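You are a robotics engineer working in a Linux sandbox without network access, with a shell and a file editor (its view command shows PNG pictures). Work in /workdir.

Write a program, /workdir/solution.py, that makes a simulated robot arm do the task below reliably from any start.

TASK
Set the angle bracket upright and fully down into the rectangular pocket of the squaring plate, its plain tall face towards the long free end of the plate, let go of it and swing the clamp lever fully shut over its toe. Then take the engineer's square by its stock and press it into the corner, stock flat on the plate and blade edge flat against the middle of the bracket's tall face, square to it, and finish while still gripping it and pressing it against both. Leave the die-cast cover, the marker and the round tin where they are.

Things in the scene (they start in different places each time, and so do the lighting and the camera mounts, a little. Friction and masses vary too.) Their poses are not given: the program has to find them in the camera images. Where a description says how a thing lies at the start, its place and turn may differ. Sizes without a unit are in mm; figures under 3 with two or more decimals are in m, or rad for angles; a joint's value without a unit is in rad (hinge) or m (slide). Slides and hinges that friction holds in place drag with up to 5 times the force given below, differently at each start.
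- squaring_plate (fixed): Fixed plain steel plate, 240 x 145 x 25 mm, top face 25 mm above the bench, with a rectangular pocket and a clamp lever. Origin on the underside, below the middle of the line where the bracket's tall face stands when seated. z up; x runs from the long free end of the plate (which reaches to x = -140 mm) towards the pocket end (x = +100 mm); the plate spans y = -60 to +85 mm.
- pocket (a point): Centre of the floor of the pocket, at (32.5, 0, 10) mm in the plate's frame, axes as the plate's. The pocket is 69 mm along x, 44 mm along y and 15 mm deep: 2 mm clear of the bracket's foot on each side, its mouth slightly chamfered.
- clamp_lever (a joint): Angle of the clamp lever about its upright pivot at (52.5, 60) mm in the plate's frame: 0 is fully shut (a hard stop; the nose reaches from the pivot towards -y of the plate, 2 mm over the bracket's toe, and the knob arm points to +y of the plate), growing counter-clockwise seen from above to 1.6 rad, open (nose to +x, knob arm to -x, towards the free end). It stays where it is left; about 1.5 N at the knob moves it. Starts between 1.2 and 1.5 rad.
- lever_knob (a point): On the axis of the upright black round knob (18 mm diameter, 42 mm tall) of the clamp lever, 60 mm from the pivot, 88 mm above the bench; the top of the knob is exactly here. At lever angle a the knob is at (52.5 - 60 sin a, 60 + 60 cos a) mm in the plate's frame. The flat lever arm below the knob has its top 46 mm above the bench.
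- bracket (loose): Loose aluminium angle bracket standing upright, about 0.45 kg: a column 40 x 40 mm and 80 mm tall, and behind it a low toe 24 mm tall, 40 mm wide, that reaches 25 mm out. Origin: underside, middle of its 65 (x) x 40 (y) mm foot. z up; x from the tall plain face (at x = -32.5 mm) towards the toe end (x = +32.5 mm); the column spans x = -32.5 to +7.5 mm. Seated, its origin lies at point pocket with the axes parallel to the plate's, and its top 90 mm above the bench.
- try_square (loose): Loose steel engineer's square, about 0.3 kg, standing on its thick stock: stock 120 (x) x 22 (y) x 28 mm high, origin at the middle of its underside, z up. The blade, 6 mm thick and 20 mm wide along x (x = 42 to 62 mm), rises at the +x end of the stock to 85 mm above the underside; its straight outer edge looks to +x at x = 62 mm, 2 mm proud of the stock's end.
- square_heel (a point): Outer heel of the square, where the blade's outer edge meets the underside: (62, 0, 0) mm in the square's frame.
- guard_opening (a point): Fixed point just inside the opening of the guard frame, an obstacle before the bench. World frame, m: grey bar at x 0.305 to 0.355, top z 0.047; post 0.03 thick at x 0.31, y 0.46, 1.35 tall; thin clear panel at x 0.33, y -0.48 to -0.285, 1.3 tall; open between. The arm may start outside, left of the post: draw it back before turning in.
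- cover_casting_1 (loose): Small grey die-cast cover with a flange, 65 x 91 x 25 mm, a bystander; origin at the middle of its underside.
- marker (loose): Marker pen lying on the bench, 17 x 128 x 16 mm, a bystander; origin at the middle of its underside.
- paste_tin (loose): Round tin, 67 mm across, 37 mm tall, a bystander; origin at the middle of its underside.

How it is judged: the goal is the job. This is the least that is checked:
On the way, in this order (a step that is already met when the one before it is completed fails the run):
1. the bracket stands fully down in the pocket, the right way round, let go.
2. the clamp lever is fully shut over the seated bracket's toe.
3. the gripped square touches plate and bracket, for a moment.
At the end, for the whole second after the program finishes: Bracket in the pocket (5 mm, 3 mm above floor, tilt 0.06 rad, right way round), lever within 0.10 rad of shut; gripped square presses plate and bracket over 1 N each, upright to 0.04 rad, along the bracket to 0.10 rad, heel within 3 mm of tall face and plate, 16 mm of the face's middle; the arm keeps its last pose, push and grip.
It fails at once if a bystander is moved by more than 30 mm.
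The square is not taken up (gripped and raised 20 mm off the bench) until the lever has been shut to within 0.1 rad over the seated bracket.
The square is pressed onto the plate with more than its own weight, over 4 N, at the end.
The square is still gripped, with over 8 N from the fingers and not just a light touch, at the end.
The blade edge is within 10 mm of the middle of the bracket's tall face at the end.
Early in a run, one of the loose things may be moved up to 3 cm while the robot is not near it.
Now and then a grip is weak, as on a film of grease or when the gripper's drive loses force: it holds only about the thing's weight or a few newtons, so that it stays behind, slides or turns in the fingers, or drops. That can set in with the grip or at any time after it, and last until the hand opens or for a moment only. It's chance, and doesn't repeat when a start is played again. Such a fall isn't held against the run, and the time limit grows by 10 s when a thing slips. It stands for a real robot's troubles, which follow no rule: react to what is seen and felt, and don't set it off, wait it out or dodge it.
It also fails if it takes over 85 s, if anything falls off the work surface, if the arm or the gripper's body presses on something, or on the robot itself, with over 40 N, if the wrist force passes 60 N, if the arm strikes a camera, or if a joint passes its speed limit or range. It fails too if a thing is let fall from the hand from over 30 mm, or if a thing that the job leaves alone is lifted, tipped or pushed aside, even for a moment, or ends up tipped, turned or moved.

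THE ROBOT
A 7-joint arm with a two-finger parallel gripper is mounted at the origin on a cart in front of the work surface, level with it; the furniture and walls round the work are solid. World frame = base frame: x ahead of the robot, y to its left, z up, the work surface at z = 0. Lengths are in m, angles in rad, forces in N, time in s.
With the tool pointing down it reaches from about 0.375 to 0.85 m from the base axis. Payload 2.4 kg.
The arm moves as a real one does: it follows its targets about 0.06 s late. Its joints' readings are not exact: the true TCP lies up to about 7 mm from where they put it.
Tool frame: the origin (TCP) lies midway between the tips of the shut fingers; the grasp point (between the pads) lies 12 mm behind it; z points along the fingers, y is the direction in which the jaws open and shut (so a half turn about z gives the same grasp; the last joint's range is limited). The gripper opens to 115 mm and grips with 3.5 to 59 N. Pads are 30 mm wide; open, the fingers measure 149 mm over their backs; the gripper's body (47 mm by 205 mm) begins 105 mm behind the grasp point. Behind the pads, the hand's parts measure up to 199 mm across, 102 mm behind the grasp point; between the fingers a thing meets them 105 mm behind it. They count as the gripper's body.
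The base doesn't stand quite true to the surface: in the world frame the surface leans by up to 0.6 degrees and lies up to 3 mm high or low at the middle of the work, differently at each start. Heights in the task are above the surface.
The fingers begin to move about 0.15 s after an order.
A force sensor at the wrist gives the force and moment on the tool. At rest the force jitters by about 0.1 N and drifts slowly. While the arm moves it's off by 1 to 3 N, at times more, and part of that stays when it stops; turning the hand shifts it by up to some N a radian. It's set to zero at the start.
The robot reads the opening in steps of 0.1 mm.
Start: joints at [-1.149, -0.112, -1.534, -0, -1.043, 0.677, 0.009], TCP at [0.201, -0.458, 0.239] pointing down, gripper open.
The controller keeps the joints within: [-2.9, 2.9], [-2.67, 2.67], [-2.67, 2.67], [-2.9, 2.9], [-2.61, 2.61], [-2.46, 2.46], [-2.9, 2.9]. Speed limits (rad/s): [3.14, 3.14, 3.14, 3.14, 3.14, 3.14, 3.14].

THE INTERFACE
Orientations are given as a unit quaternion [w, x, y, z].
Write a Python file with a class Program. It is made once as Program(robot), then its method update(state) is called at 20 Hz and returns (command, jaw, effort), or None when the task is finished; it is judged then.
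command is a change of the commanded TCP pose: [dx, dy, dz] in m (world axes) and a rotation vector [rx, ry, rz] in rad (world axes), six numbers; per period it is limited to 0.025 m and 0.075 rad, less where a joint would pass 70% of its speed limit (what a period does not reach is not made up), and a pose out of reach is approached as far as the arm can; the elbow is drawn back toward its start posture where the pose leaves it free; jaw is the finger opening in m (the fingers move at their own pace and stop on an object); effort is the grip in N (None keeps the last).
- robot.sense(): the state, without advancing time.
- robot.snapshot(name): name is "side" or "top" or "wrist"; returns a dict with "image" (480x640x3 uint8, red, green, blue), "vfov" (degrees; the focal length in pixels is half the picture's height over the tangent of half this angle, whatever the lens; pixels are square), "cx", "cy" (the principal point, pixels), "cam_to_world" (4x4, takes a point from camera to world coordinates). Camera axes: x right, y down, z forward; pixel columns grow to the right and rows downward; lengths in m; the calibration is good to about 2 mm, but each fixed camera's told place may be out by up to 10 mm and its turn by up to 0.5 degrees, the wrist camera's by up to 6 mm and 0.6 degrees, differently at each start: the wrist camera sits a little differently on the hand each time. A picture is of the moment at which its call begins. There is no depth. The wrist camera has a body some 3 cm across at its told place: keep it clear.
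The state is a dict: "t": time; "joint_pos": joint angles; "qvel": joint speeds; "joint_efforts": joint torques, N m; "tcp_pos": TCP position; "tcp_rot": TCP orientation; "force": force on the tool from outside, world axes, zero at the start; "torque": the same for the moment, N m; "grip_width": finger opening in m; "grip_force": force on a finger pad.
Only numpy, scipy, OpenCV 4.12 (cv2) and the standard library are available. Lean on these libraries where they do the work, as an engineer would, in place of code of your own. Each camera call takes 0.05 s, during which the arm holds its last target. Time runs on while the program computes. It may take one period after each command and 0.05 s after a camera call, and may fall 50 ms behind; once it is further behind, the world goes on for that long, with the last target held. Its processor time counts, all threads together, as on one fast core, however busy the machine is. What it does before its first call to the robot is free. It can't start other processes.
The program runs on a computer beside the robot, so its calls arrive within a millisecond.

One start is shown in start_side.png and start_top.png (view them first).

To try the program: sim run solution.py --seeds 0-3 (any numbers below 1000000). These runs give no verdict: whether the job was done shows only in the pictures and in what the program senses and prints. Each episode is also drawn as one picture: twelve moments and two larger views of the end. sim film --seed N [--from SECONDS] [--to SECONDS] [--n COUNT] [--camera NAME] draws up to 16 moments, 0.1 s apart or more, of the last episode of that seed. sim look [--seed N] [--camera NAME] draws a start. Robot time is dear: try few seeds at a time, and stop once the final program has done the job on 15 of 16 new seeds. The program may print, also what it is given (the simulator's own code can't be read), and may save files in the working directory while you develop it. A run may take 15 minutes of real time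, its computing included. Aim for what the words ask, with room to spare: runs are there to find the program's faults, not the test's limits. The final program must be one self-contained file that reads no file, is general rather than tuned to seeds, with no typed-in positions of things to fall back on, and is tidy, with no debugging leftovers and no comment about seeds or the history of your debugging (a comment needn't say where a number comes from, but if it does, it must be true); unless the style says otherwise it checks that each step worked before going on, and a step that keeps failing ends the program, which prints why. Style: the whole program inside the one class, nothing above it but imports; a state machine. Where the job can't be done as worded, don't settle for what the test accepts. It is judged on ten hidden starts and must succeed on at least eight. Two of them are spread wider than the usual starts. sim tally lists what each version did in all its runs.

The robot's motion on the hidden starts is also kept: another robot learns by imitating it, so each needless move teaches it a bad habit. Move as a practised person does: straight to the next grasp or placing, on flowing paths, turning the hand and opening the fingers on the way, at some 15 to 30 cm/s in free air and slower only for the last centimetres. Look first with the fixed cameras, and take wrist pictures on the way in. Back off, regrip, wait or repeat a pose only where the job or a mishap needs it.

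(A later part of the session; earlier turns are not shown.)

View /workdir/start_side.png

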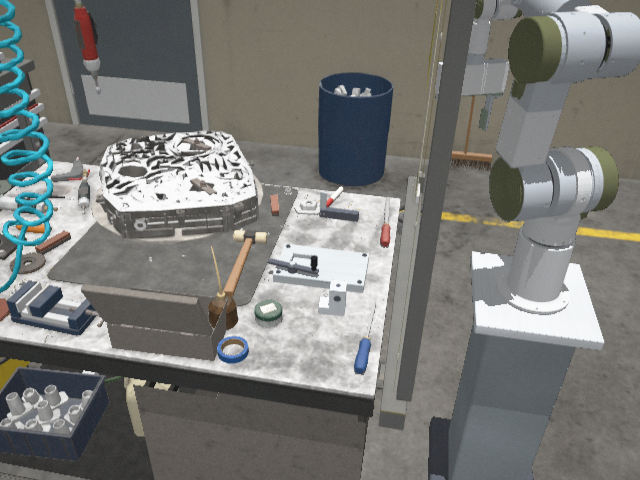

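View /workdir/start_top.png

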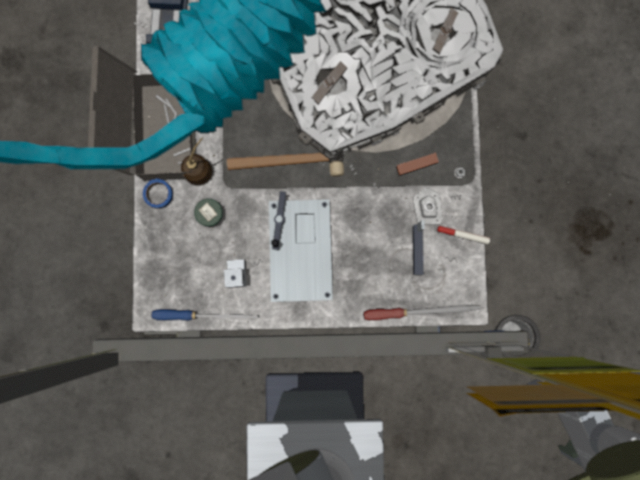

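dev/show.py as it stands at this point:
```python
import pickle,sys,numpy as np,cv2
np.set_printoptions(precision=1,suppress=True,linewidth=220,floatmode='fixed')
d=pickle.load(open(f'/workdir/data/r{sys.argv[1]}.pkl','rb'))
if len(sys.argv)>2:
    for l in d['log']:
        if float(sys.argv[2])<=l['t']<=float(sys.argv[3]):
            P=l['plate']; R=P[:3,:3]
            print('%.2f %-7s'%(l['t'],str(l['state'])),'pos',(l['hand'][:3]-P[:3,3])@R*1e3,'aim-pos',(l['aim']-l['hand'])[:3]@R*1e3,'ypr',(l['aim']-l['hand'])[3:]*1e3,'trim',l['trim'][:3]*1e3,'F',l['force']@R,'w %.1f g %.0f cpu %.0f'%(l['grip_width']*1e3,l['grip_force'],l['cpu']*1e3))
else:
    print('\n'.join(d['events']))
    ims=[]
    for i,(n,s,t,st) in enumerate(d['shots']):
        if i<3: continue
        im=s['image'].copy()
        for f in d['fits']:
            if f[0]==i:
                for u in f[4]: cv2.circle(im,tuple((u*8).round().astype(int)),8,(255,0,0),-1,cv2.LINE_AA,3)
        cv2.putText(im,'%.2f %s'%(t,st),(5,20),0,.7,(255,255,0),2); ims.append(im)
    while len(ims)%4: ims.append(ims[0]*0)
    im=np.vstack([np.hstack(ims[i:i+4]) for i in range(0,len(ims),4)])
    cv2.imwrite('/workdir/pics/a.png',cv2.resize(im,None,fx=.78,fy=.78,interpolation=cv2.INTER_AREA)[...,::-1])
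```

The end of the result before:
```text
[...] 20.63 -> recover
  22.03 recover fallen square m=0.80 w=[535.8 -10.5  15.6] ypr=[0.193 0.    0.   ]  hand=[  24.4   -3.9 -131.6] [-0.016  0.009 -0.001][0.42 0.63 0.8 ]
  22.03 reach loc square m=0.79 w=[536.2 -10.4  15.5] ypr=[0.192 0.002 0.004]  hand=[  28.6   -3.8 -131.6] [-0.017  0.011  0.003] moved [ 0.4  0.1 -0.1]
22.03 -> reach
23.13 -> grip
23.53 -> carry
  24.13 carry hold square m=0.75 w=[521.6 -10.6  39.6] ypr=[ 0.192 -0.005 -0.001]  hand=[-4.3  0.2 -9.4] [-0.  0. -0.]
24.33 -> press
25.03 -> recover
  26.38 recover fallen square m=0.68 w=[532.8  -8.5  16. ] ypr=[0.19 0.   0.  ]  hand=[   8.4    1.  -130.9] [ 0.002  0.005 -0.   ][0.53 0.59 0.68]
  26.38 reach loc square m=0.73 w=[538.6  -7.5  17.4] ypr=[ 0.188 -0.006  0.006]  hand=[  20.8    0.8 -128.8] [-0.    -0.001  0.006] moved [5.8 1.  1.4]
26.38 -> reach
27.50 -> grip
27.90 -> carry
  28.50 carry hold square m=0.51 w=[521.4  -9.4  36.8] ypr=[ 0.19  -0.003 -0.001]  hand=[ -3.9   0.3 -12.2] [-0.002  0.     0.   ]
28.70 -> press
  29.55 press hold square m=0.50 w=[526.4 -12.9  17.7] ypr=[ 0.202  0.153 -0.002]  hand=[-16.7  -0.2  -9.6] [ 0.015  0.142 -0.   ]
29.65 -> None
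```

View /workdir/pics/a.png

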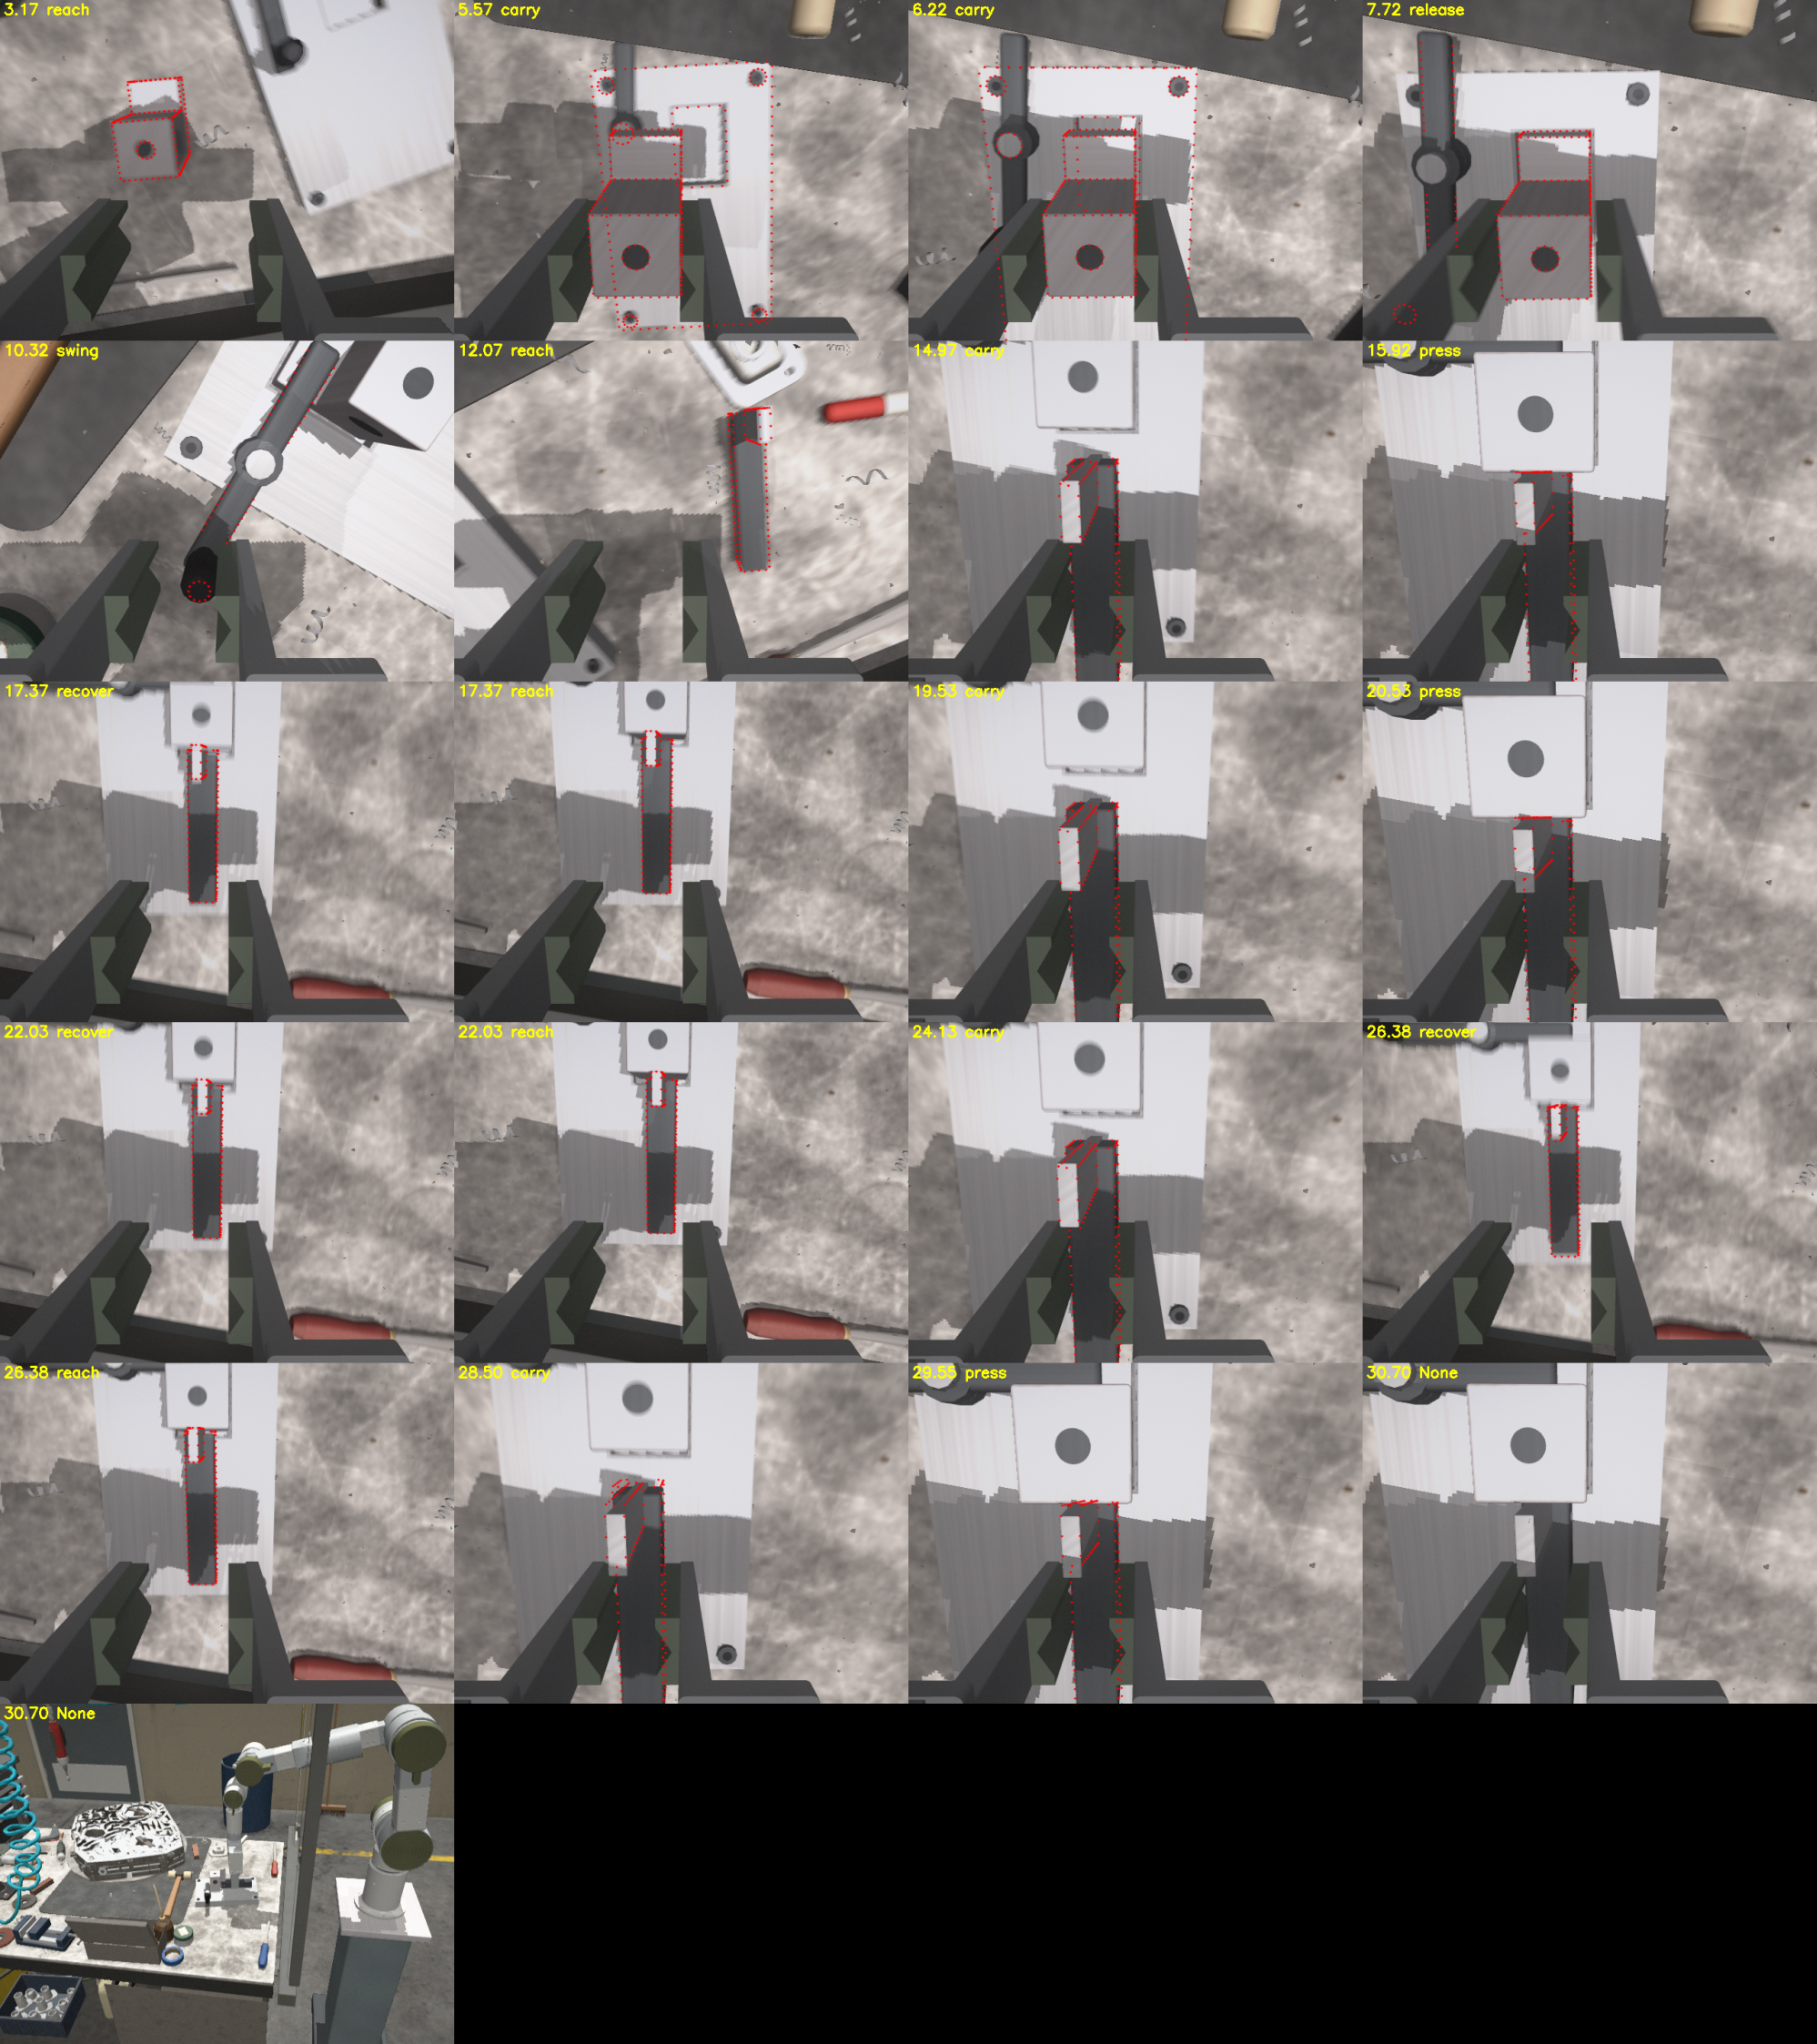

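```bash
cd /workdir; python3 dev/show.py 11 5.3 8 | cut -c1-175;  python3 dev/show.py 11 15.1 18 | cut -c1-175; python3 dev/show.py 15 24.2 25.1 | cut -c1-175; python3 dev/show.py 0 6.9 8.6 | cut -c1-175
```

```text
5.30 carry   pos [ 13.0  -9.9 101.3] aim-pos [ 7.4  9.0 -4.1] ypr [17.8 -0.5 -0.8] trim [-1.8  5.0 -8.2] F [ 0.1 -1.2 -4.9] w 39.8 g 45 cpu 0
5.35 carry   pos [ 17.8  -1.5 100.3] aim-pos [ 4.6  1.5 -5.7] ypr [ 7.1  4.1 -3.8] trim [-1.8  5.0 -8.3] F [ 2.1  6.5 -5.0] w 39.8 g 45 cpu 0
5.40 carry   pos [22.1  1.3 98.9] aim-pos [ 1.7 -1.1 -7.8] ypr [ 1.5  7.0 -3.2] trim [-1.8  5.0 -8.3] F [ 2.5  3.1 -3.9] w 39.8 g 45 cpu 0
5.45 carry   pos [24.6  0.9 96.3] aim-pos [-0.3 -0.8 -9.1] ypr [ 0.8  6.9 -2.1] trim [-1.8  5.0 -8.3] F [ 2.9  0.8 -4.3] w 39.8 g 45 cpu 1
5.50 carry   pos [24.8 -0.9 97.7] aim-pos [-0.3 -0.5 -9.2] ypr [ 0.5  3.4 -1.4] trim [-1.8  5.0 -8.3] F [ 3.6  0.3 -5.1] w 39.8 g 45 cpu 36
5.60 carry   pos [21.9 -0.4 91.4] aim-pos [ 2.5 -0.8 -6.9] ypr [-0.9 -6.4 -0.9] trim [-1.8  5.0 -8.3] F [-0.6  1.1 -7.2] w 39.8 g 45 cpu 0
5.65 carry   pos [24.3 -0.8 91.2] aim-pos [  0.1  -0.2 -10.5] ypr [-1.2 -0.6 -0.8] trim [-1.8  5.0 -8.3] F [-0.4  0.5 -4.6] w 39.8 g 45 cpu 0
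5.70 carry   pos [29.0 -0.2 89.0] aim-pos [ -4.5  -0.5 -11.6] ypr [-2.5 10.5 -2.1] trim [-1.9  4.9 -8.4] F [ 3.2 -0.6 -3.9] w 39.8 g 45 cpu 0
5.75 carry   pos [29.7  0.3 84.5] aim-pos [-5.2 -0.7 -9.6] ypr [-3.6 12.4 -2.8] trim [-1.9  4.9 -8.4] F [ 3.2  0.9 -4.7] w 39.8 g 45 cpu 0
5.80 seat    pos [26.3 -0.4 79.3] aim-pos [-1.8  0.2 -6.1] ypr [-2.2  4.7 -1.5] trim [-2.1  4.9 -8.4] F [ 1.4 -0.5 -6.2] w 39.8 g 45 cpu 0
5.85 seat    pos [23.0 -1.0 74.8] aim-pos [ 1.4  1.0 -3.3] ypr [-0.6 -2.7 -0.4] trim [-1.9  5.0 -8.4] F [ 0.2 -0.6 -6.4] w 39.8 g 45 cpu 0
5.90 seat    pos [22.0 -1.1 71.9] aim-pos [ 2.4  1.1 -2.3] ypr [ 0.2 -4.7  0.1] trim [-1.7  5.0 -8.4] F [ 0.4  0.9 -6.5] w 39.8 g 45 cpu 0
5.95 seat    pos [23.4 -0.9 70.8] aim-pos [ 1.0  0.9 -2.9] ypr [ 0.7 -1.5 -0.2] trim [-1.6  5.1 -8.4] F [ 1.1  0.9 -5.8] w 39.8 g 45 cpu 0
6.00 seat    pos [25.8 -1.0 70.2] aim-pos [-1.4  1.0 -3.9] ypr [ 1.2  3.8 -0.4] trim [-1.7  5.2 -8.4] F [ 2.2  0.6 -5.5] w 39.8 g 45 cpu 0
6.05 seat    pos [27.2 -1.0 69.1] aim-pos [-2.7  1.0 -4.5] ypr [ 1.5  6.8 -0.5] trim [-2.0  5.3 -8.4] F [ 2.4  0.4 -5.1] w 39.8 g 45 cpu 0
6.10 seat    pos [26.8 -0.8 67.8] aim-pos [-2.4  0.8 -2.7] ypr [ 1.0  5.7 -0.7] trim [-2.0  5.3 -8.4] F [-1.6  1.3  8.4] w 39.8 g 45 cpu 0
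6.15 seat    pos [27.4 -0.8 67.9] aim-pos [-3.0  0.9 -2.4] ypr [ 1.3  7.0 -0.2] trim [-2.0  5.3 -8.4] F [0.5 0.3 5.1] w 39.8 g 45 cpu 0
6.20 carry   pos [27.6 -0.7 67.9] aim-pos [-3.2  0.8 -2.2] ypr [ 1.5  7.4 -0.3] trim [-2.3  5.4 -8.7] F [-0.2  0.2  7.2] w 39.8 g 45 cpu 1
6.25 carry   pos [27.5 -0.7 67.8] aim-pos [-3.2  0.8 -1.5] ypr [ 1.4  7.4 -0.2] trim [-2.6  5.5 -8.9] F [-0.4  0.2  8.3] w 39.8 g 45 cpu 0
6.30 carry   pos [27.6 -0.7 67.9] aim-pos [-3.2  0.8  0.1] ypr [1.3 7.6 0.0] trim [-3.0  5.6 -9.1] F [ 0.1 -0.0  6.4] w 39.8 g 45 cpu 0
6.35 carry   pos [27.5 -0.7 67.9] aim-pos [-3.2  0.8  3.1] ypr [1.2 7.5 0.1] trim [-3.3  5.7 -9.3] F [-0.3 -0.4  7.4] w 39.8 g 45 cpu 0
6.40 carry   pos [27.5 -0.7 67.8] aim-pos [-3.2  0.7  7.7] ypr [1.1 7.5 0.2] trim [-3.3  5.7 -9.3] F [-0.1 -0.4  7.2] w 39.8 g 45 cpu 0
6.45 carry   pos [27.5 -0.7 67.9] aim-pos [-3.2  0.7 13.2] ypr [1.1 8.0 0.2] trim [-3.3  5.7 -9.3] F [ 2.2 -0.5  2.3] w 39.8 g 45 cpu 0
6.50 carry   pos [25.3 -0.5 68.5] aim-pos [-0.9  0.6 17.5] ypr [ 0.8  3.2 -0.0] trim [-3.3  5.7 -9.2] F [ 3.2  1.7 -7.6] w 39.8 g 45 cpu 0
6.55 carry   pos [18.3 -0.9 70.7] aim-pos [ 5.4  1.1 17.5] ypr [  0.4 -11.2   2.0] trim [-2.8  5.8 -8.6] F [-0.6  1.1 -8.1] w 39.8 g 45 cpu 37
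6.65 carry   pos [21.2 -0.6 82.1] aim-pos [2.6 0.7 6.1] ypr [ 0.2 -4.3  1.5] trim [-2.6  5.9 -8.3] F [ 2.2  1.2 -3.9] w 39.8 g 45 cpu 0
6.70 carry   pos [25.5  0.3 85.9] aim-pos [-1.6 -0.2 -0.2] ypr [ 0.6  5.2 -0.1] trim [-2.7  5.9 -8.1] F [ 5.1  2.0 -5.4] w 39.8 g 45 cpu 0
6.75 carry   pos [25.2  0.2 88.1] aim-pos [-1.1 -0.1 -6.0] ypr [1.4 4.1 0.3] trim [-2.9  5.9 -8.1] F [ 0.3  0.8 -2.9] w 39.8 g 45 cpu 0
6.80 carry   pos [25.6  0.3 87.6] aim-pos [-1.3 -0.3 -8.9] ypr [2.7 4.9 0.1] trim [-2.9  5.9 -8.1] F [ 3.3  1.1 -5.3] w 39.8 g 45 cpu 0
6.85 carry   pos [23.9  0.1 86.0] aim-pos [ 0.6 -0.1 -9.9] ypr [2.7 0.6 0.6] trim [-2.9  5.9 -8.2] F [ 0.8  1.3 -5.3] w 39.8 g 45 cpu 0
6.90 seat    pos [23.2 -0.1 84.0] aim-pos [ 1.4  0.0 -9.8] ypr [ 1.8 -1.3  1.0] trim [-2.8  5.9 -8.2] F [ 0.2 -0.1 -3.7] w 39.8 g 45 cpu 2
6.95 seat    pos [25.1  0.3 80.8] aim-pos [-0.6 -0.3 -8.3] ypr [0.8 2.8 0.3] trim [-2.9  5.8 -8.2] F [ 3.4  0.7 -5.2] w 39.8 g 45 cpu 0
7.00 seat    pos [25.6  0.3 77.5] aim-pos [-1.0 -0.4 -6.8] ypr [0.1 3.4 0.1] trim [-3.0  5.8 -8.2] F [ 2.7  1.2 -5.9] w 39.8 g 45 cpu 0
7.05 seat    pos [24.4  0.1 75.0] aim-pos [ 0.2 -0.2 -6.0] ypr [-0.3  0.3  0.7] trim [-3.0  5.8 -8.2] F [ 1.0  0.9 -5.5] w 39.8 g 45 cpu 0
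7.10 seat    pos [23.7  0.1 72.8] aim-pos [ 0.9 -0.1 -5.5] ypr [-0.7 -1.4  0.9] trim [-2.9  5.8 -8.2] F [ 0.6  0.6 -5.1] w 39.8 g 45 cpu 0
7.15 seat    pos [24.0  0.1 70.6] aim-pos [ 0.6 -0.2 -5.1] ypr [-0.9 -0.9  0.8] trim [-2.8  5.7 -8.2] F [ 1.3  1.1 -5.3] w 39.8 g 45 cpu 0
7.20 seat    pos [24.5  0.2 68.7] aim-pos [ 0.2 -0.2 -4.9] ypr [-1.0  0.0  0.7] trim [-2.8  5.7 -8.2] F [ 1.6  0.6 -5.3] w 39.8 g 45 cpu 0
7.25 seat    pos [24.6  0.2 66.8] aim-pos [-0.0 -0.2 -4.7] ypr [-1.1  0.3  0.7] trim [-2.8  5.7 -8.2] F [ 1.9  1.1 -5.2] w 39.8 g 45 cpu 1
7.30 seat    pos [24.5  0.2 64.8] aim-pos [ 0.1 -0.2 -4.5] ypr [-1.2  0.1  0.7] trim [-2.8  5.7 -8.2] F [ 1.4  0.4 -5.5] w 39.8 g 45 cpu 0
7.35 seat    pos [24.3  0.2 62.9] aim-pos [ 0.3 -0.3 -4.3] ypr [-1.2 -0.4  0.6] trim [-2.8  5.6 -8.2] F [ 1.3  0.8 -6.1] w 39.8 g 45 cpu 1
7.40 seat    pos [24.2  0.4 60.9] aim-pos [ 0.4 -0.5 -4.1] ypr [-1.1 -0.8  0.2] trim [-2.7  5.6 -8.2] F [ 1.1  1.0 -5.8] w 39.8 g 45 cpu 0
7.45 seat    pos [24.1  0.6 59.0] aim-pos [ 0.5 -0.7 -4.0] ypr [-1.1 -0.8 -0.2] trim [-2.7  5.5 -8.2] F [ 1.1  1.0 -5.3] w 39.8 g 45 cpu 0
7.50 seat    pos [24.2  0.7 57.2] aim-pos [ 0.4 -0.8 -3.3] ypr [-1.1 -0.6 -0.4] trim [-2.6  5.4 -8.2] F [ 1.0  1.2 -5.5] w 39.8 g 45 cpu 0
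7.55 seat    pos [24.3  0.7 55.5] aim-pos [ 0.3 -0.8 -2.6] ypr [-1.0 -0.4 -0.4] trim [-2.6  5.4 -8.2] F [ 1.3  0.7 -5.5] w 39.8 g 45 cpu 0
7.60 seat    pos [24.1  0.7 53.9] aim-pos [ 0.5 -0.8 -2.2] ypr [-1.0 -0.9 -0.4] trim [-2.6  5.3 -8.2] F [ 1.4  0.7 -5.8] w 39.8 g 45 cpu 0
7.65 seat    pos [23.9  0.7 52.9] aim-pos [ 0.8 -0.8 -2.2] ypr [-1.0 -1.6 -0.4] trim [-2.5  5.2 -8.2] F [0.2 1.0 0.5] w 39.8 g 45 cpu 0
7.70 seat    pos [24.6  0.7 53.0] aim-pos [-0.0 -0.8 -3.4] ypr [-1.1  0.2 -0.4] trim [-2.5  5.1 -8.2] F [ 0.9  0.6 -3.5] w 39.8 g 45 cpu 0
7.75 seat    pos [25.4  0.8 52.8] aim-pos [-0.8 -0.9 -3.6] ypr [-0.6  1.5 -0.7] trim [-2.5  5.1 -8.2] F [-0.6  1.0  4.5] w 39.8 g 45 cpu 0
7.80 seat    pos [25.4  0.9 52.8] aim-pos [-0.9 -0.9 -3.1] ypr [-0.8  1.4 -0.6] trim [-2.5  5.1 -8.2] F [-2.1  0.7 10.1] w 39.8 g 45 cpu 0
7.85 release pos [25.4  0.9 55.4] aim-pos [-0.9 -0.9 -3.1] ypr [-0.7  1.3 -0.6] trim [-2.5  5.1 -8.2] F [-2.4  0.9 12.1] w 39.8 g 45 cpu 1
7.90 release pos [25.4  0.9 55.4] aim-pos [-0.9 -0.9 -3.1] ypr [-0.7  1.3 -0.6] trim [-2.5  5.1 -8.2] F [-2.6  0.8 12.1] w 39.8 g 45 cpu 1
7.95 release pos [25.4  0.9 55.4] aim-pos [-0.9 -0.9 -3.1] ypr [-0.8  1.3 -0.6] trim [-2.5  5.1 -8.2] F [-2.4  0.8 11.9] w 39.8 g 45 cpu 0
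8.00 release pos [25.4  0.9 55.4] aim-pos [-0.9 -0.9 -3.1] ypr [-0.7  1.3 -0.6] trim [-2.5  5.1 -8.2] F [-2.5  0.9 12.2] w 39.8 g 45 cpu 0
15.10 carry   pos [-70.0   1.0  63.6] aim-pos [  2.0  -1.0 -13.5] ypr [11.4  4.6 -0.9] trim [-2.7  5.3 -9.2] F [ 1.0 -0.8 -2.9] w 21.9 g 45 cpu 0
15.15 carry   pos [-68.5  -0.7  61.4] aim-pos [  2.4   0.7 -14.7] ypr [ 7.2  4.9 -1.1] trim [-2.7  5.4 -9.8] F [-0.5 -0.7 -1.0] w 21.9 g 45 cpu 9
15.25 carry   pos [-65.7   0.1  52.6] aim-pos [ 1.2 -0.2 -9.0] ypr [ 3.0  5.4 -2.1] trim [ -2.9   5.4 -10.1] F [ 1.6  2.1 -5.5] w 21.9 g 45 cpu 1
15.30 carry   pos [-67.1  -0.3  49.6] aim-pos [ 3.6  0.2 -8.7] ypr [ 1.3 -1.4 -0.5] trim [ -2.9   5.4 -10.1] F [-2.5  0.3 -1.4] w 21.9 g 45 cpu 0
15.35 press   pos [-63.5   0.2  44.9] aim-pos [ 1.5 -0.3 -4.5] ypr [ 1.2  2.7 -1.2] trim [ -2.9   5.4 -10.1] F [ 3.6  1.6 -3.4] w 21.9 g 45 cpu 2
15.40 press   pos [-64.0   0.2  39.8] aim-pos [ 3.6 -0.3 -0.2] ypr [ 1.1 -1.5 -0.7] trim [ -2.9   5.4 -10.1] F [ 2.0  1.0 -4.7] w 21.9 g 45 cpu 0
15.45 press   pos [-66.2  -0.1  36.5] aim-pos [ 7.2 -0.1  2.3] ypr [ 0.4 -9.0  0.4] trim [ -2.9   5.4 -10.1] F [-0.3 -0.2 -4.8] w 21.9 g 45 cpu 0
15.50 press   pos [-65.0   0.0  35.1] aim-pos [ 7.6 -0.2  3.1] ypr [-0.0 -9.4  0.5] trim [ -2.9   5.4 -10.1] F [ 0.3  0.5 -4.3] w 21.9 g 45 cpu 0
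15.55 press   pos [-61.9   0.5  35.2] aim-pos [ 5.9 -0.8  2.3] ypr [-0.5 -4.9 -0.0] trim [ -2.9   5.4 -10.1] F [ 1.9  1.0 -3.9] w 21.9 g 45 cpu 0
15.60 press   pos [-59.0   1.0  35.7] aim-pos [ 4.5 -1.5  1.2] ypr [-1.0 -0.9 -0.7] trim [ -2.9   5.4 -10.1] F [ 2.0  1.6 -2.4] w 21.9 g 45 cpu 0
15.65 press   pos [-58.5   1.1  35.5] aim-pos [ 5.5 -1.8  1.3] ypr [-1.4 -2.0 -0.6] trim [ -2.9   5.4 -10.1] F [-0.4  1.4 -1.8] w 21.9 g 45 cpu 0
15.70 press   pos [-58.5   0.9  34.5] aim-pos [ 7.0 -1.7  1.7] ypr [-1.7 -4.6  0.1] trim [ -2.9   5.4 -10.1] F [-2.7  1.4 -2.2] w 21.9 g 45 cpu 0
15.75 press   pos [-58.5   0.4  33.6] aim-pos [ 8.2 -1.3  1.7] ypr [-1.4 -7.4  0.8] trim [ -2.9   5.4 -10.1] F [-5.2  0.9 -2.2] w 21.9 g 45 cpu 0
15.80 press   pos [-58.5   0.1  33.4] aim-pos [ 8.9 -1.1  1.4] ypr [ -1.2 -10.1   1.0] trim [ -2.9   5.4 -10.1] F [-8.2  2.1  1.9] w 21.9 g 45 cpu 0
15.85 press   pos [-58.5   0.1  33.3] aim-pos [ 9.1 -1.1  1.4] ypr [ -1.3 -11.9   1.1] trim [ -2.9   5.4 -10.1] F [-11.5   2.3  10.4] w 21.9 g 45 cpu 0
15.90 press   pos [-58.5   0.1  33.3] aim-pos [ 9.2 -1.1  1.8] ypr [ -1.3 -12.4   1.0] trim [ -2.9   5.4 -10.1] F [-12.8   2.5  15.3] w 21.9 g 45 cpu 0
15.95 press   pos [-58.5   0.1  33.3] aim-pos [ 9.2 -1.1  2.0] ypr [ -1.3 -12.4   1.0] trim [ -2.9   5.4 -10.1] F [-12.7   2.6  13.4] w 21.9 g 45 cpu 0
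16.00 press   pos [-58.5   0.1  33.3] aim-pos [ 9.2 -1.2  2.2] ypr [ -1.3 -12.4   0.9] trim [ -2.9   5.4 -10.1] F [-12.8   2.9  14.0] w 21.9 g 45 cpu 0
16.05 press   pos [-58.5   0.1  33.3] aim-pos [ 9.3 -1.2  2.3] ypr [ -1.3 -12.2   0.9] trim [ -2.9   5.4 -10.1] F [-12.5   3.0  11.8] w 21.9 g 45 cpu 0
16.10 press   pos [-58.5   0.1  33.4] aim-pos [ 9.5 -1.2  2.1] ypr [ -1.2 -11.6   0.7] trim [ -2.9   5.4 -10.1] F [-11.5   3.3   7.3] w 21.9 g 45 cpu 0
16.15 press   pos [-58.5   0.1  33.3] aim-pos [ 9.8 -1.3  1.9] ypr [ -1.3 -10.6   0.6] trim [ -2.9   5.4 -10.1] F [-11.1   3.1   6.8] w 21.9 g 45 cpu 1
16.20 None    pos [-58.4   0.0  33.3] aim-pos [ 9.7 -1.2  1.9] ypr [-1.2 -9.7  0.4] trim [ -2.9   5.4 -10.1] F [-11.6   3.1   8.6] w 21.9 g 45 cpu 12
16.30 None    pos [-58.5   0.0  33.3] aim-pos [ 9.8 -1.2  2.0] ypr [-1.1 -8.9  0.3] trim [ -2.9   5.4 -10.1] F [-11.8   3.0   9.7] w 21.9 g 45 cpu 0
16.35 None    pos [-58.4   0.0  33.3] aim-pos [ 9.8 -1.2  2.0] ypr [-1.1 -8.9  0.2] trim [ -2.9   5.4 -10.1] F [-11.9   3.2   9.9] w 21.9 g 45 cpu 0
16.40 None    pos [-58.4   0.0  33.3] aim-pos [ 9.8 -1.2  2.0] ypr [-1.1 -8.9  0.3] trim [ -2.9   5.4 -10.1] F [-12.0   3.0   9.8] w 21.9 g 45 cpu 0
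16.45 None    pos [-58.4   0.0  33.3] aim-pos [ 9.7 -1.2  2.0] ypr [-1.1 -8.9  0.2] trim [ -2.9   5.4 -10.1] F [-12.0   3.1   9.9] w 21.9 g 45 cpu 0
16.50 None    pos [-58.4   0.1  33.3] aim-pos [ 9.7 -1.3  2.0] ypr [-1.1 -8.9  0.2] trim [ -2.9   5.4 -10.1] F [-12.0   3.0  10.1] w 21.9 g 45 cpu 0
16.55 None    pos [-58.4   0.0  33.3] aim-pos [ 9.7 -1.2  2.0] ypr [-1.1 -8.9  0.2] trim [ -2.9   5.4 -10.1] F [-12.2   3.1  10.1] w 21.9 g 45 cpu 0
16.60 None    pos [-58.4   0.0  33.3] aim-pos [ 9.8 -1.2  2.0] ypr [-1.1 -8.9  0.2] trim [ -2.9   5.4 -10.1] F [-12.2   3.0  10.1] w 21.9 g 45 cpu 0
16.65 None    pos [-58.4   0.0  33.3] aim-pos [ 9.7 -1.2  2.0] ypr [-1.1 -8.9  0.2] trim [ -2.9   5.4 -10.1] F [-12.3   3.0  10.1] w 21.9 g 45 cpu 0
16.70 None    pos [-58.4   0.1  33.3] aim-pos [ 9.7 -1.3  2.0] ypr [-1.2 -8.9  0.2] trim [ -2.9   5.4 -10.1] F [-12.3   3.1  10.2] w 21.9 g 45 cpu 0
16.75 None    pos [-58.5   0.0  33.3] aim-pos [ 9.8 -1.2  2.0] ypr [-1.1 -8.9  0.3] trim [ -2.9   5.4 -10.1] F [-12.4   3.0  10.2] w 21.9 g 45 cpu 0
16.80 None    pos [-58.5   0.0  33.3] aim-pos [ 9.8 -1.2  2.0] ypr [-1.2 -9.0  0.3] trim [ -2.9   5.4 -10.1] F [-12.4   3.0  10.2] w 21.9 g 45 cpu 0
16.85 None    pos [-58.4   0.0  33.3] aim-pos [ 9.7 -1.2  2.0] ypr [-1.1 -9.0  0.2] trim [ -2.9   5.4 -10.1] F [-12.5   3.0  10.4] w 21.9 g 45 cpu 1
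16.90 None    pos [-58.4   0.0  33.3] aim-pos [ 9.7 -1.2  2.0] ypr [-1.1 -8.9  0.3] trim [ -2.9   5.4 -10.1] F [-12.6   3.1  10.4] w 21.9 g 45 cpu 0
16.95 None    pos [-58.4   0.0  33.3] aim-pos [ 9.7 -1.2  2.0] ypr [-1.1 -9.0  0.3] trim [ -2.9   5.4 -10.1] F [-12.7   3.0  10.3] w 21.9 g 45 cpu 0
17.00 None    pos [-58.4   0.0  33.3] aim-pos [ 9.7 -1.2  2.0] ypr [-1.2 -9.0  0.3] trim [ -2.9   5.4 -10.1] F [-12.7   3.0  10.4] w 21.9 g 45 cpu 0
17.05 None    pos [-58.4   0.0  33.3] aim-pos [ 9.7 -1.2  2.0] ypr [-1.1 -8.9  0.2] trim [ -2.9   5.4 -10.1] F [-12.8   3.0  11.3] w 21.9 g 45 cpu 0
17.10 None    pos [-58.5   0.0  33.3] aim-pos [ 9.8 -1.2  2.0] ypr [-1.1 -8.9  0.3] trim [ -2.9   5.4 -10.1] F [-12.9   2.9  11.8] w 21.9 g 45 cpu 0
17.15 None    pos [-58.4   0.0  33.3] aim-pos [ 9.8 -1.2  2.0] ypr [-1.1 -8.9  0.3] trim [ -2.9   5.4 -10.1] F [-12.9   3.0  11.9] w 21.9 g 45 cpu 0
17.20 None    pos [-58.4   0.0  33.3] aim-pos [ 9.7 -1.2  2.0] ypr [-1.1 -8.9  0.3] trim [ -2.9   5.4 -10.1] F [-13.0   2.9  11.9] w 21.9 g 45 cpu 0
17.25 None    pos [-58.4   0.0  33.3] aim-pos [ 9.7 -1.2  2.0] ypr [-1.1 -8.8  0.2] trim [ -2.9   5.4 -10.1] F [-12.8   3.0  11.1] w 21.9 g 45 cpu 0
17.30 None    pos [-58.4   0.0  33.3] aim-pos [ 9.7 -1.2  2.0] ypr [-1.1 -8.7  0.2] trim [ -2.9   5.4 -10.1] F [-12.9   2.9  11.0] w 21.9 g 45 cpu 0
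24.23 carry   pos [-73.1   1.1  48.9] aim-pos [ 7.3 -1.1 -6.7] ypr [-2.1 -4.9 -0.7] trim [ 0.1  1.5 -3.5] F [-3.3  0.4 -4.6] w 21.9 g 38 cpu 0
24.28 carry   pos [-70.1   0.6  47.0] aim-pos [ 5.9 -0.6 -7.2] ypr [-1.8 -1.7  0.2] trim [ 0.1  1.5 -3.5] F [-3.4 -0.5 -0.6] w 21.9 g 38 cpu 0
24.33 press   pos [-65.8  -0.3  42.5] aim-pos [ 3.2  0.3 -3.3] ypr [-0.8  3.6  1.1] trim [ 0.1  1.5 -3.5] F [ 0.4 -0.7 -2.6] w 21.9 g 38 cpu 0
24.38 press   pos [-66.6  -0.4  37.6] aim-pos [5.4 0.3 0.9] ypr [ 0.1 -2.2 -0.1] trim [ 0.1  1.5 -3.5] F [-1.5  0.0 -4.3] w 21.9 g 38 cpu 0
24.43 press   pos [-67.8   0.1  34.9] aim-pos [ 8.2 -0.2  2.9] ypr [ 0.5 -8.9 -1.6] trim [ 0.1  1.5 -3.5] F [-4.2  1.0 -4.7] w 21.9 g 38 cpu 0
24.48 press   pos [-64.9  -0.5  34.5] aim-pos [6.8 0.4 2.4] ypr [ 0.9 -5.8 -0.9] trim [ 0.1  1.5 -3.5] F [-1.8  0.6 -4.6] w 21.9 g 38 cpu 0
24.53 press   pos [-60.9  -1.5  35.5] aim-pos [4.3 1.6 0.8] ypr [1.5 0.4 0.6] trim [ 0.1  1.5 -3.5] F [-0.9 -0.3 -3.3] w 21.9 g 38 cpu 0
24.58 press   pos [-58.1  -2.0  36.1] aim-pos [ 2.9  2.4 -0.5] ypr [1.8 4.3 1.3] trim [ 0.1  1.5 -3.5] F [-1.1 -0.3 -2.5] w 21.9 g 38 cpu 0
24.63 press   pos [-56.4  -2.1  36.0] aim-pos [ 2.8  2.8 -0.9] ypr [1.8 5.1 1.5] trim [ 0.1  1.5 -3.5] F [-2.1 -0.5 -2.5] w 21.9 g 38 cpu 0
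24.68 press   pos [-55.2  -2.0  35.3] aim-pos [ 3.1  2.9 -0.9] ypr [1.6 3.8 1.3] trim [ 0.1  1.5 -3.5] F [-2.6 -0.4 -3.0] w 21.9 g 38 cpu 0
24.73 press   pos [-54.9  -1.4  34.3] aim-pos [4.3 2.5 0.0] ypr [ 1.0 -0.4  0.5] trim [ 0.1  1.5 -3.5] F [-3.7 -0.1 -1.1] w 21.9 g 38 cpu 0
24.78 press   pos [-53.6  -1.3  34.0] aim-pos [4.5 2.6 0.5] ypr [ 0.6 -2.5  0.6] trim [ 0.1  1.5 -3.5] F [-5.3 -1.7  0.9] w 21.9 g 38 cpu 0
24.83 press   pos [-51.9  -1.3  33.8] aim-pos [4.3 2.7 0.7] ypr [ 0.2 -2.4  0.7] trim [ 0.1  1.5 -3.5] F [-4.8 -2.1  0.8] w 21.9 g 38 cpu 0
24.88 press   pos [-50.4  -0.9  33.7] aim-pos [4.3 2.5 0.8] ypr [-0.5 -1.9  0.7] trim [ 0.1  1.5 -3.5] F [-5.0 -1.5  0.0] w 21.9 g 38 cpu 0
24.93 press   pos [-49.1  -0.6  33.7] aim-pos [4.5 2.2 0.8] ypr [-1.0 -1.7  0.7] trim [ 0.1  1.5 -3.5] F [-5.5 -1.6  0.1] w 21.9 g 38 cpu 1
24.98 press   pos [-47.4  -0.4  33.8] aim-pos [1.4 1.0 0.4] ypr [-1.3 -0.8  0.6] trim [ 0.1  1.5 -3.5] F [-5.3 -1.2 -0.3] w 21.9 g 38 cpu 0
25.03 recover pos [-45.5  -0.0  33.9] aim-pos [-0.5  0.6  0.3] ypr [-1.4  0.9  0.0] trim [ 0.1  1.5 -3.5] F [-4.5 -1.1  0.8] w 21.9 g 38 cpu 0
25.08 recover pos [-44.8   0.1  33.8] aim-pos [-1.2  0.5  0.3] ypr [-1.1  2.8 -0.4] trim [ 0.1  1.5 -3.5] F [-3.4 -0.9 -2.7] w 21.9 g 38 cpu 0
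6.93 carry   pos [ 33.2  15.2 142.4] aim-pos [ -7.0 -12.3 -19.7] ypr [-17.1   2.0  -1.8] trim [-0.8  1.6 -3.9] F [-7.1  1.0 -2.0] w 39.8 g 45 cpu 0
6.98 carry   pos [ 34.4   5.6 136.4] aim-pos [-11.2  -4.5 -22.4] ypr [-8.3 10.8  2.5] trim [-0.8  1.6 -3.9] F [-4.3 -5.8 -2.0] w 39.8 g 45 cpu 0
7.03 carry   pos [ 31.1   0.7 127.3] aim-pos [ -9.9  -0.4 -22.0] ypr [-2.3 10.5  2.8] trim [-0.9  1.6 -4.0] F [-4.9 -6.7 -2.9] w 39.8 g 45 cpu 0
7.08 carry   pos [ 24.8   0.5 116.2] aim-pos [ -4.4  -0.5 -19.0] ypr [-0.3  1.7 -0.4] trim [-0.9  1.6 -4.0] F [-7.4 -1.9 -4.7] w 39.8 g 45 cpu 0
7.13 carry   pos [ 19.2   0.8 105.6] aim-pos [  1.1  -0.8 -15.4] ypr [ 0.5 -6.2 -2.3] trim [-0.9  1.6 -3.9] F [-10.0  -1.0  -5.7] w 39.8 g 45 cpu 1
7.18 carry   pos [17.3  0.4 97.2] aim-pos [  3.0  -0.4 -12.7] ypr [ 1.1 -7.6 -2.2] trim [-0.8  1.7 -3.9] F [-10.2  -1.5  -5.4] w 39.8 g 45 cpu 0
7.23 carry   pos [19.3  0.2 90.4] aim-pos [  1.0  -0.2 -10.6] ypr [ 0.8 -2.4 -1.3] trim [-0.8  1.7 -3.9] F [-7.2 -0.9 -6.1] w 39.8 g 45 cpu 1
7.28 carry   pos [22.1  1.7 82.9] aim-pos [-1.2 -0.3 -8.8] ypr [ 0.2  2.1 -0.7] trim [-0.8  1.6 -4.0] F [-5.8 -1.7 -6.1] w 39.8 g 45 cpu 33
7.38 carry   pos [19.9  1.6 75.1] aim-pos [ 1.0 -0.3 -4.3] ypr [ 0.5 -3.5 -1.6] trim [-0.7  1.7 -3.7] F [-8.3 -1.9 -6.5] w 39.8 g 45 cpu 0
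7.43 carry   pos [19.7  1.8 74.0] aim-pos [ 1.0 -0.9 -5.5] ypr [-0.7 -3.8 -1.5] trim [-0.7  1.7 -3.6] F [-9.7 -1.2 -4.3] w 39.8 g 45 cpu 0
7.48 seat    pos [22.8  1.5 72.2] aim-pos [-2.4 -1.0 -5.2] ypr [-2.0  3.6 -0.2] trim [-0.9  1.6 -3.6] F [-5.8 -1.2 -4.6] w 39.8 g 45 cpu 0
7.53 seat    pos [23.8  1.0 69.5] aim-pos [-3.5 -0.7 -4.3] ypr [-2.2  6.4  0.5] trim [-1.2  1.5 -3.6] F [-5.0 -2.0 -5.4] w 39.8 g 45 cpu 0
7.58 seat    pos [21.6  1.0 67.1] aim-pos [-1.4 -0.9 -3.6] ypr [-1.9  1.9 -0.4] trim [-1.3  1.5 -3.6] F [-6.7 -2.0 -5.8] w 39.8 g 45 cpu 0
7.63 seat    pos [19.6  1.2 64.9] aim-pos [ 0.6 -1.1 -3.2] ypr [-1.6 -2.1 -1.3] trim [-1.2  1.4 -3.6] F [-8.6 -1.7 -5.5] w 39.8 g 45 cpu 0
7.68 seat    pos [19.4  1.0 63.1] aim-pos [ 0.8 -0.9 -3.1] ypr [-1.3 -2.1 -1.3] trim [-1.1  1.3 -3.6] F [-8.2 -1.7 -5.1] w 39.8 g 45 cpu 0
7.73 seat    pos [20.0  0.7 61.5] aim-pos [ 0.2 -0.7 -3.2] ypr [-1.1 -0.6 -1.0] trim [-1.1  1.3 -3.6] F [-7.3 -1.3 -5.0] w 39.8 g 45 cpu 0
7.78 seat    pos [20.5  0.3 59.9] aim-pos [-0.3 -0.3 -3.3] ypr [-1.1  0.7 -0.3] trim [-1.1  1.3 -3.6] F [-6.6 -1.7 -5.1] w 39.8 g 45 cpu 0
7.83 seat    pos [20.5  0.1 58.2] aim-pos [-0.3 -0.0 -3.3] ypr [-0.6  0.6  0.0] trim [-1.1  1.2 -3.6] F [-6.9 -1.8 -4.9] w 39.8 g 45 cpu 0
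7.88 seat    pos [20.2 -0.0 56.4] aim-pos [-0.0  0.1 -3.1] ypr [-0.2 -0.0  0.1] trim [-1.1  1.3 -3.6] F [-7.0 -1.7 -4.5] w 39.8 g 45 cpu 0
7.93 seat    pos [19.8 -0.0 54.4] aim-pos [ 0.4  0.1 -2.8] ypr [-0.0 -0.8 -0.0] trim [-1.1  1.3 -3.6] F [-7.2 -1.1 -4.7] w 39.8 g 45 cpu 0
7.98 seat    pos [19.6  0.0 52.6] aim-pos [ 0.5  0.0 -2.8] ypr [ 0.2 -1.2 -0.1] trim [-1.0  1.3 -3.6] F [-7.9 -2.0 -5.2] w 39.8 g 45 cpu 0
8.03 seat    pos [19.7 -0.0 51.0] aim-pos [ 0.5  0.1 -2.2] ypr [ 0.3 -1.1 -0.1] trim [-1.0  1.3 -3.6] F [-7.5 -2.1 -5.3] w 39.8 g 45 cpu 0
8.08 seat    pos [19.9 -0.1 49.4] aim-pos [ 0.3  0.2 -1.7] ypr [ 0.4 -0.6  0.1] trim [-1.0  1.3 -3.6] F [-6.9 -1.7 -5.0] w 39.8 g 45 cpu 0
8.13 seat    pos [19.9 -0.1 47.9] aim-pos [ 0.3  0.2 -1.3] ypr [ 0.4 -0.7  0.1] trim [-0.9  1.4 -3.6] F [-7.2 -2.1 -5.4] w 39.8 g 45 cpu 0
8.18 seat    pos [19.6 -0.1 46.8] aim-pos [ 0.6  0.1 -1.3] ypr [ 0.5 -1.3 -0.0] trim [-0.9  1.4 -3.6] F [-7.5 -1.6 -5.2] w 39.8 g 45 cpu 0
8.23 seat    pos [19.7 -0.1 45.9] aim-pos [0.5 0.2 0.1] ypr [ 0.4 -1.1  0.0] trim [-0.9  1.4 -3.6] F [-7.7 -2.5  6.6] w 39.8 g 45 cpu 0
8.28 seat    pos [20.3 -0.3 45.9] aim-pos [-0.2  0.3 -0.6] ypr [0.2 0.2 0.3] trim [-0.9  1.4 -3.6] F [-7.6 -2.0  0.3] w 39.8 g 45 cpu 0
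8.33 seat    pos [20.4 -0.3 45.9] aim-pos [-0.2  0.3 -1.4] ypr [0.4 0.3 0.4] trim [-0.9  1.4 -3.6] F [-7.9 -2.1 -0.7] w 39.8 g 45 cpu 0
8.38 seat    pos [20.4 -0.3 45.9] aim-pos [-0.2  0.3 -1.7] ypr [0.3 0.4 0.4] trim [-0.9  1.4 -3.6] F [-8.5 -1.8  2.1] w 39.8 g 45 cpu 0
8.43 seat    pos [20.4 -0.3 45.9] aim-pos [-0.2  0.3 -1.2] ypr [0.3 0.3 0.4] trim [-0.9  1.4 -3.6] F [-9.5 -1.7  6.1] w 39.8 g 45 cpu 0
8.48 release pos [20.4 -0.3 48.9] aim-pos [-0.2  0.4 -1.2] ypr [0.3 0.2 0.3] trim [-0.9  1.4 -3.6] F [-9.8 -1.5  8.0] w 39.8 g 45 cpu 0
8.53 release pos [20.4 -0.3 48.9] aim-pos [-0.2  0.3 -1.2] ypr [0.3 0.2 0.3] trim [-0.9  1.4 -3.6] F [-9.8 -1.5  7.9] w 39.8 g 45 cpu 1
8.58 release pos [20.4 -0.3 48.9] aim-pos [-0.2  0.4 -1.2] ypr [0.3 0.2 0.4] trim [-0.9  1.4 -3.6] F [-9.8 -1.4  7.9] w 39.8 g 45 cpu 0
```

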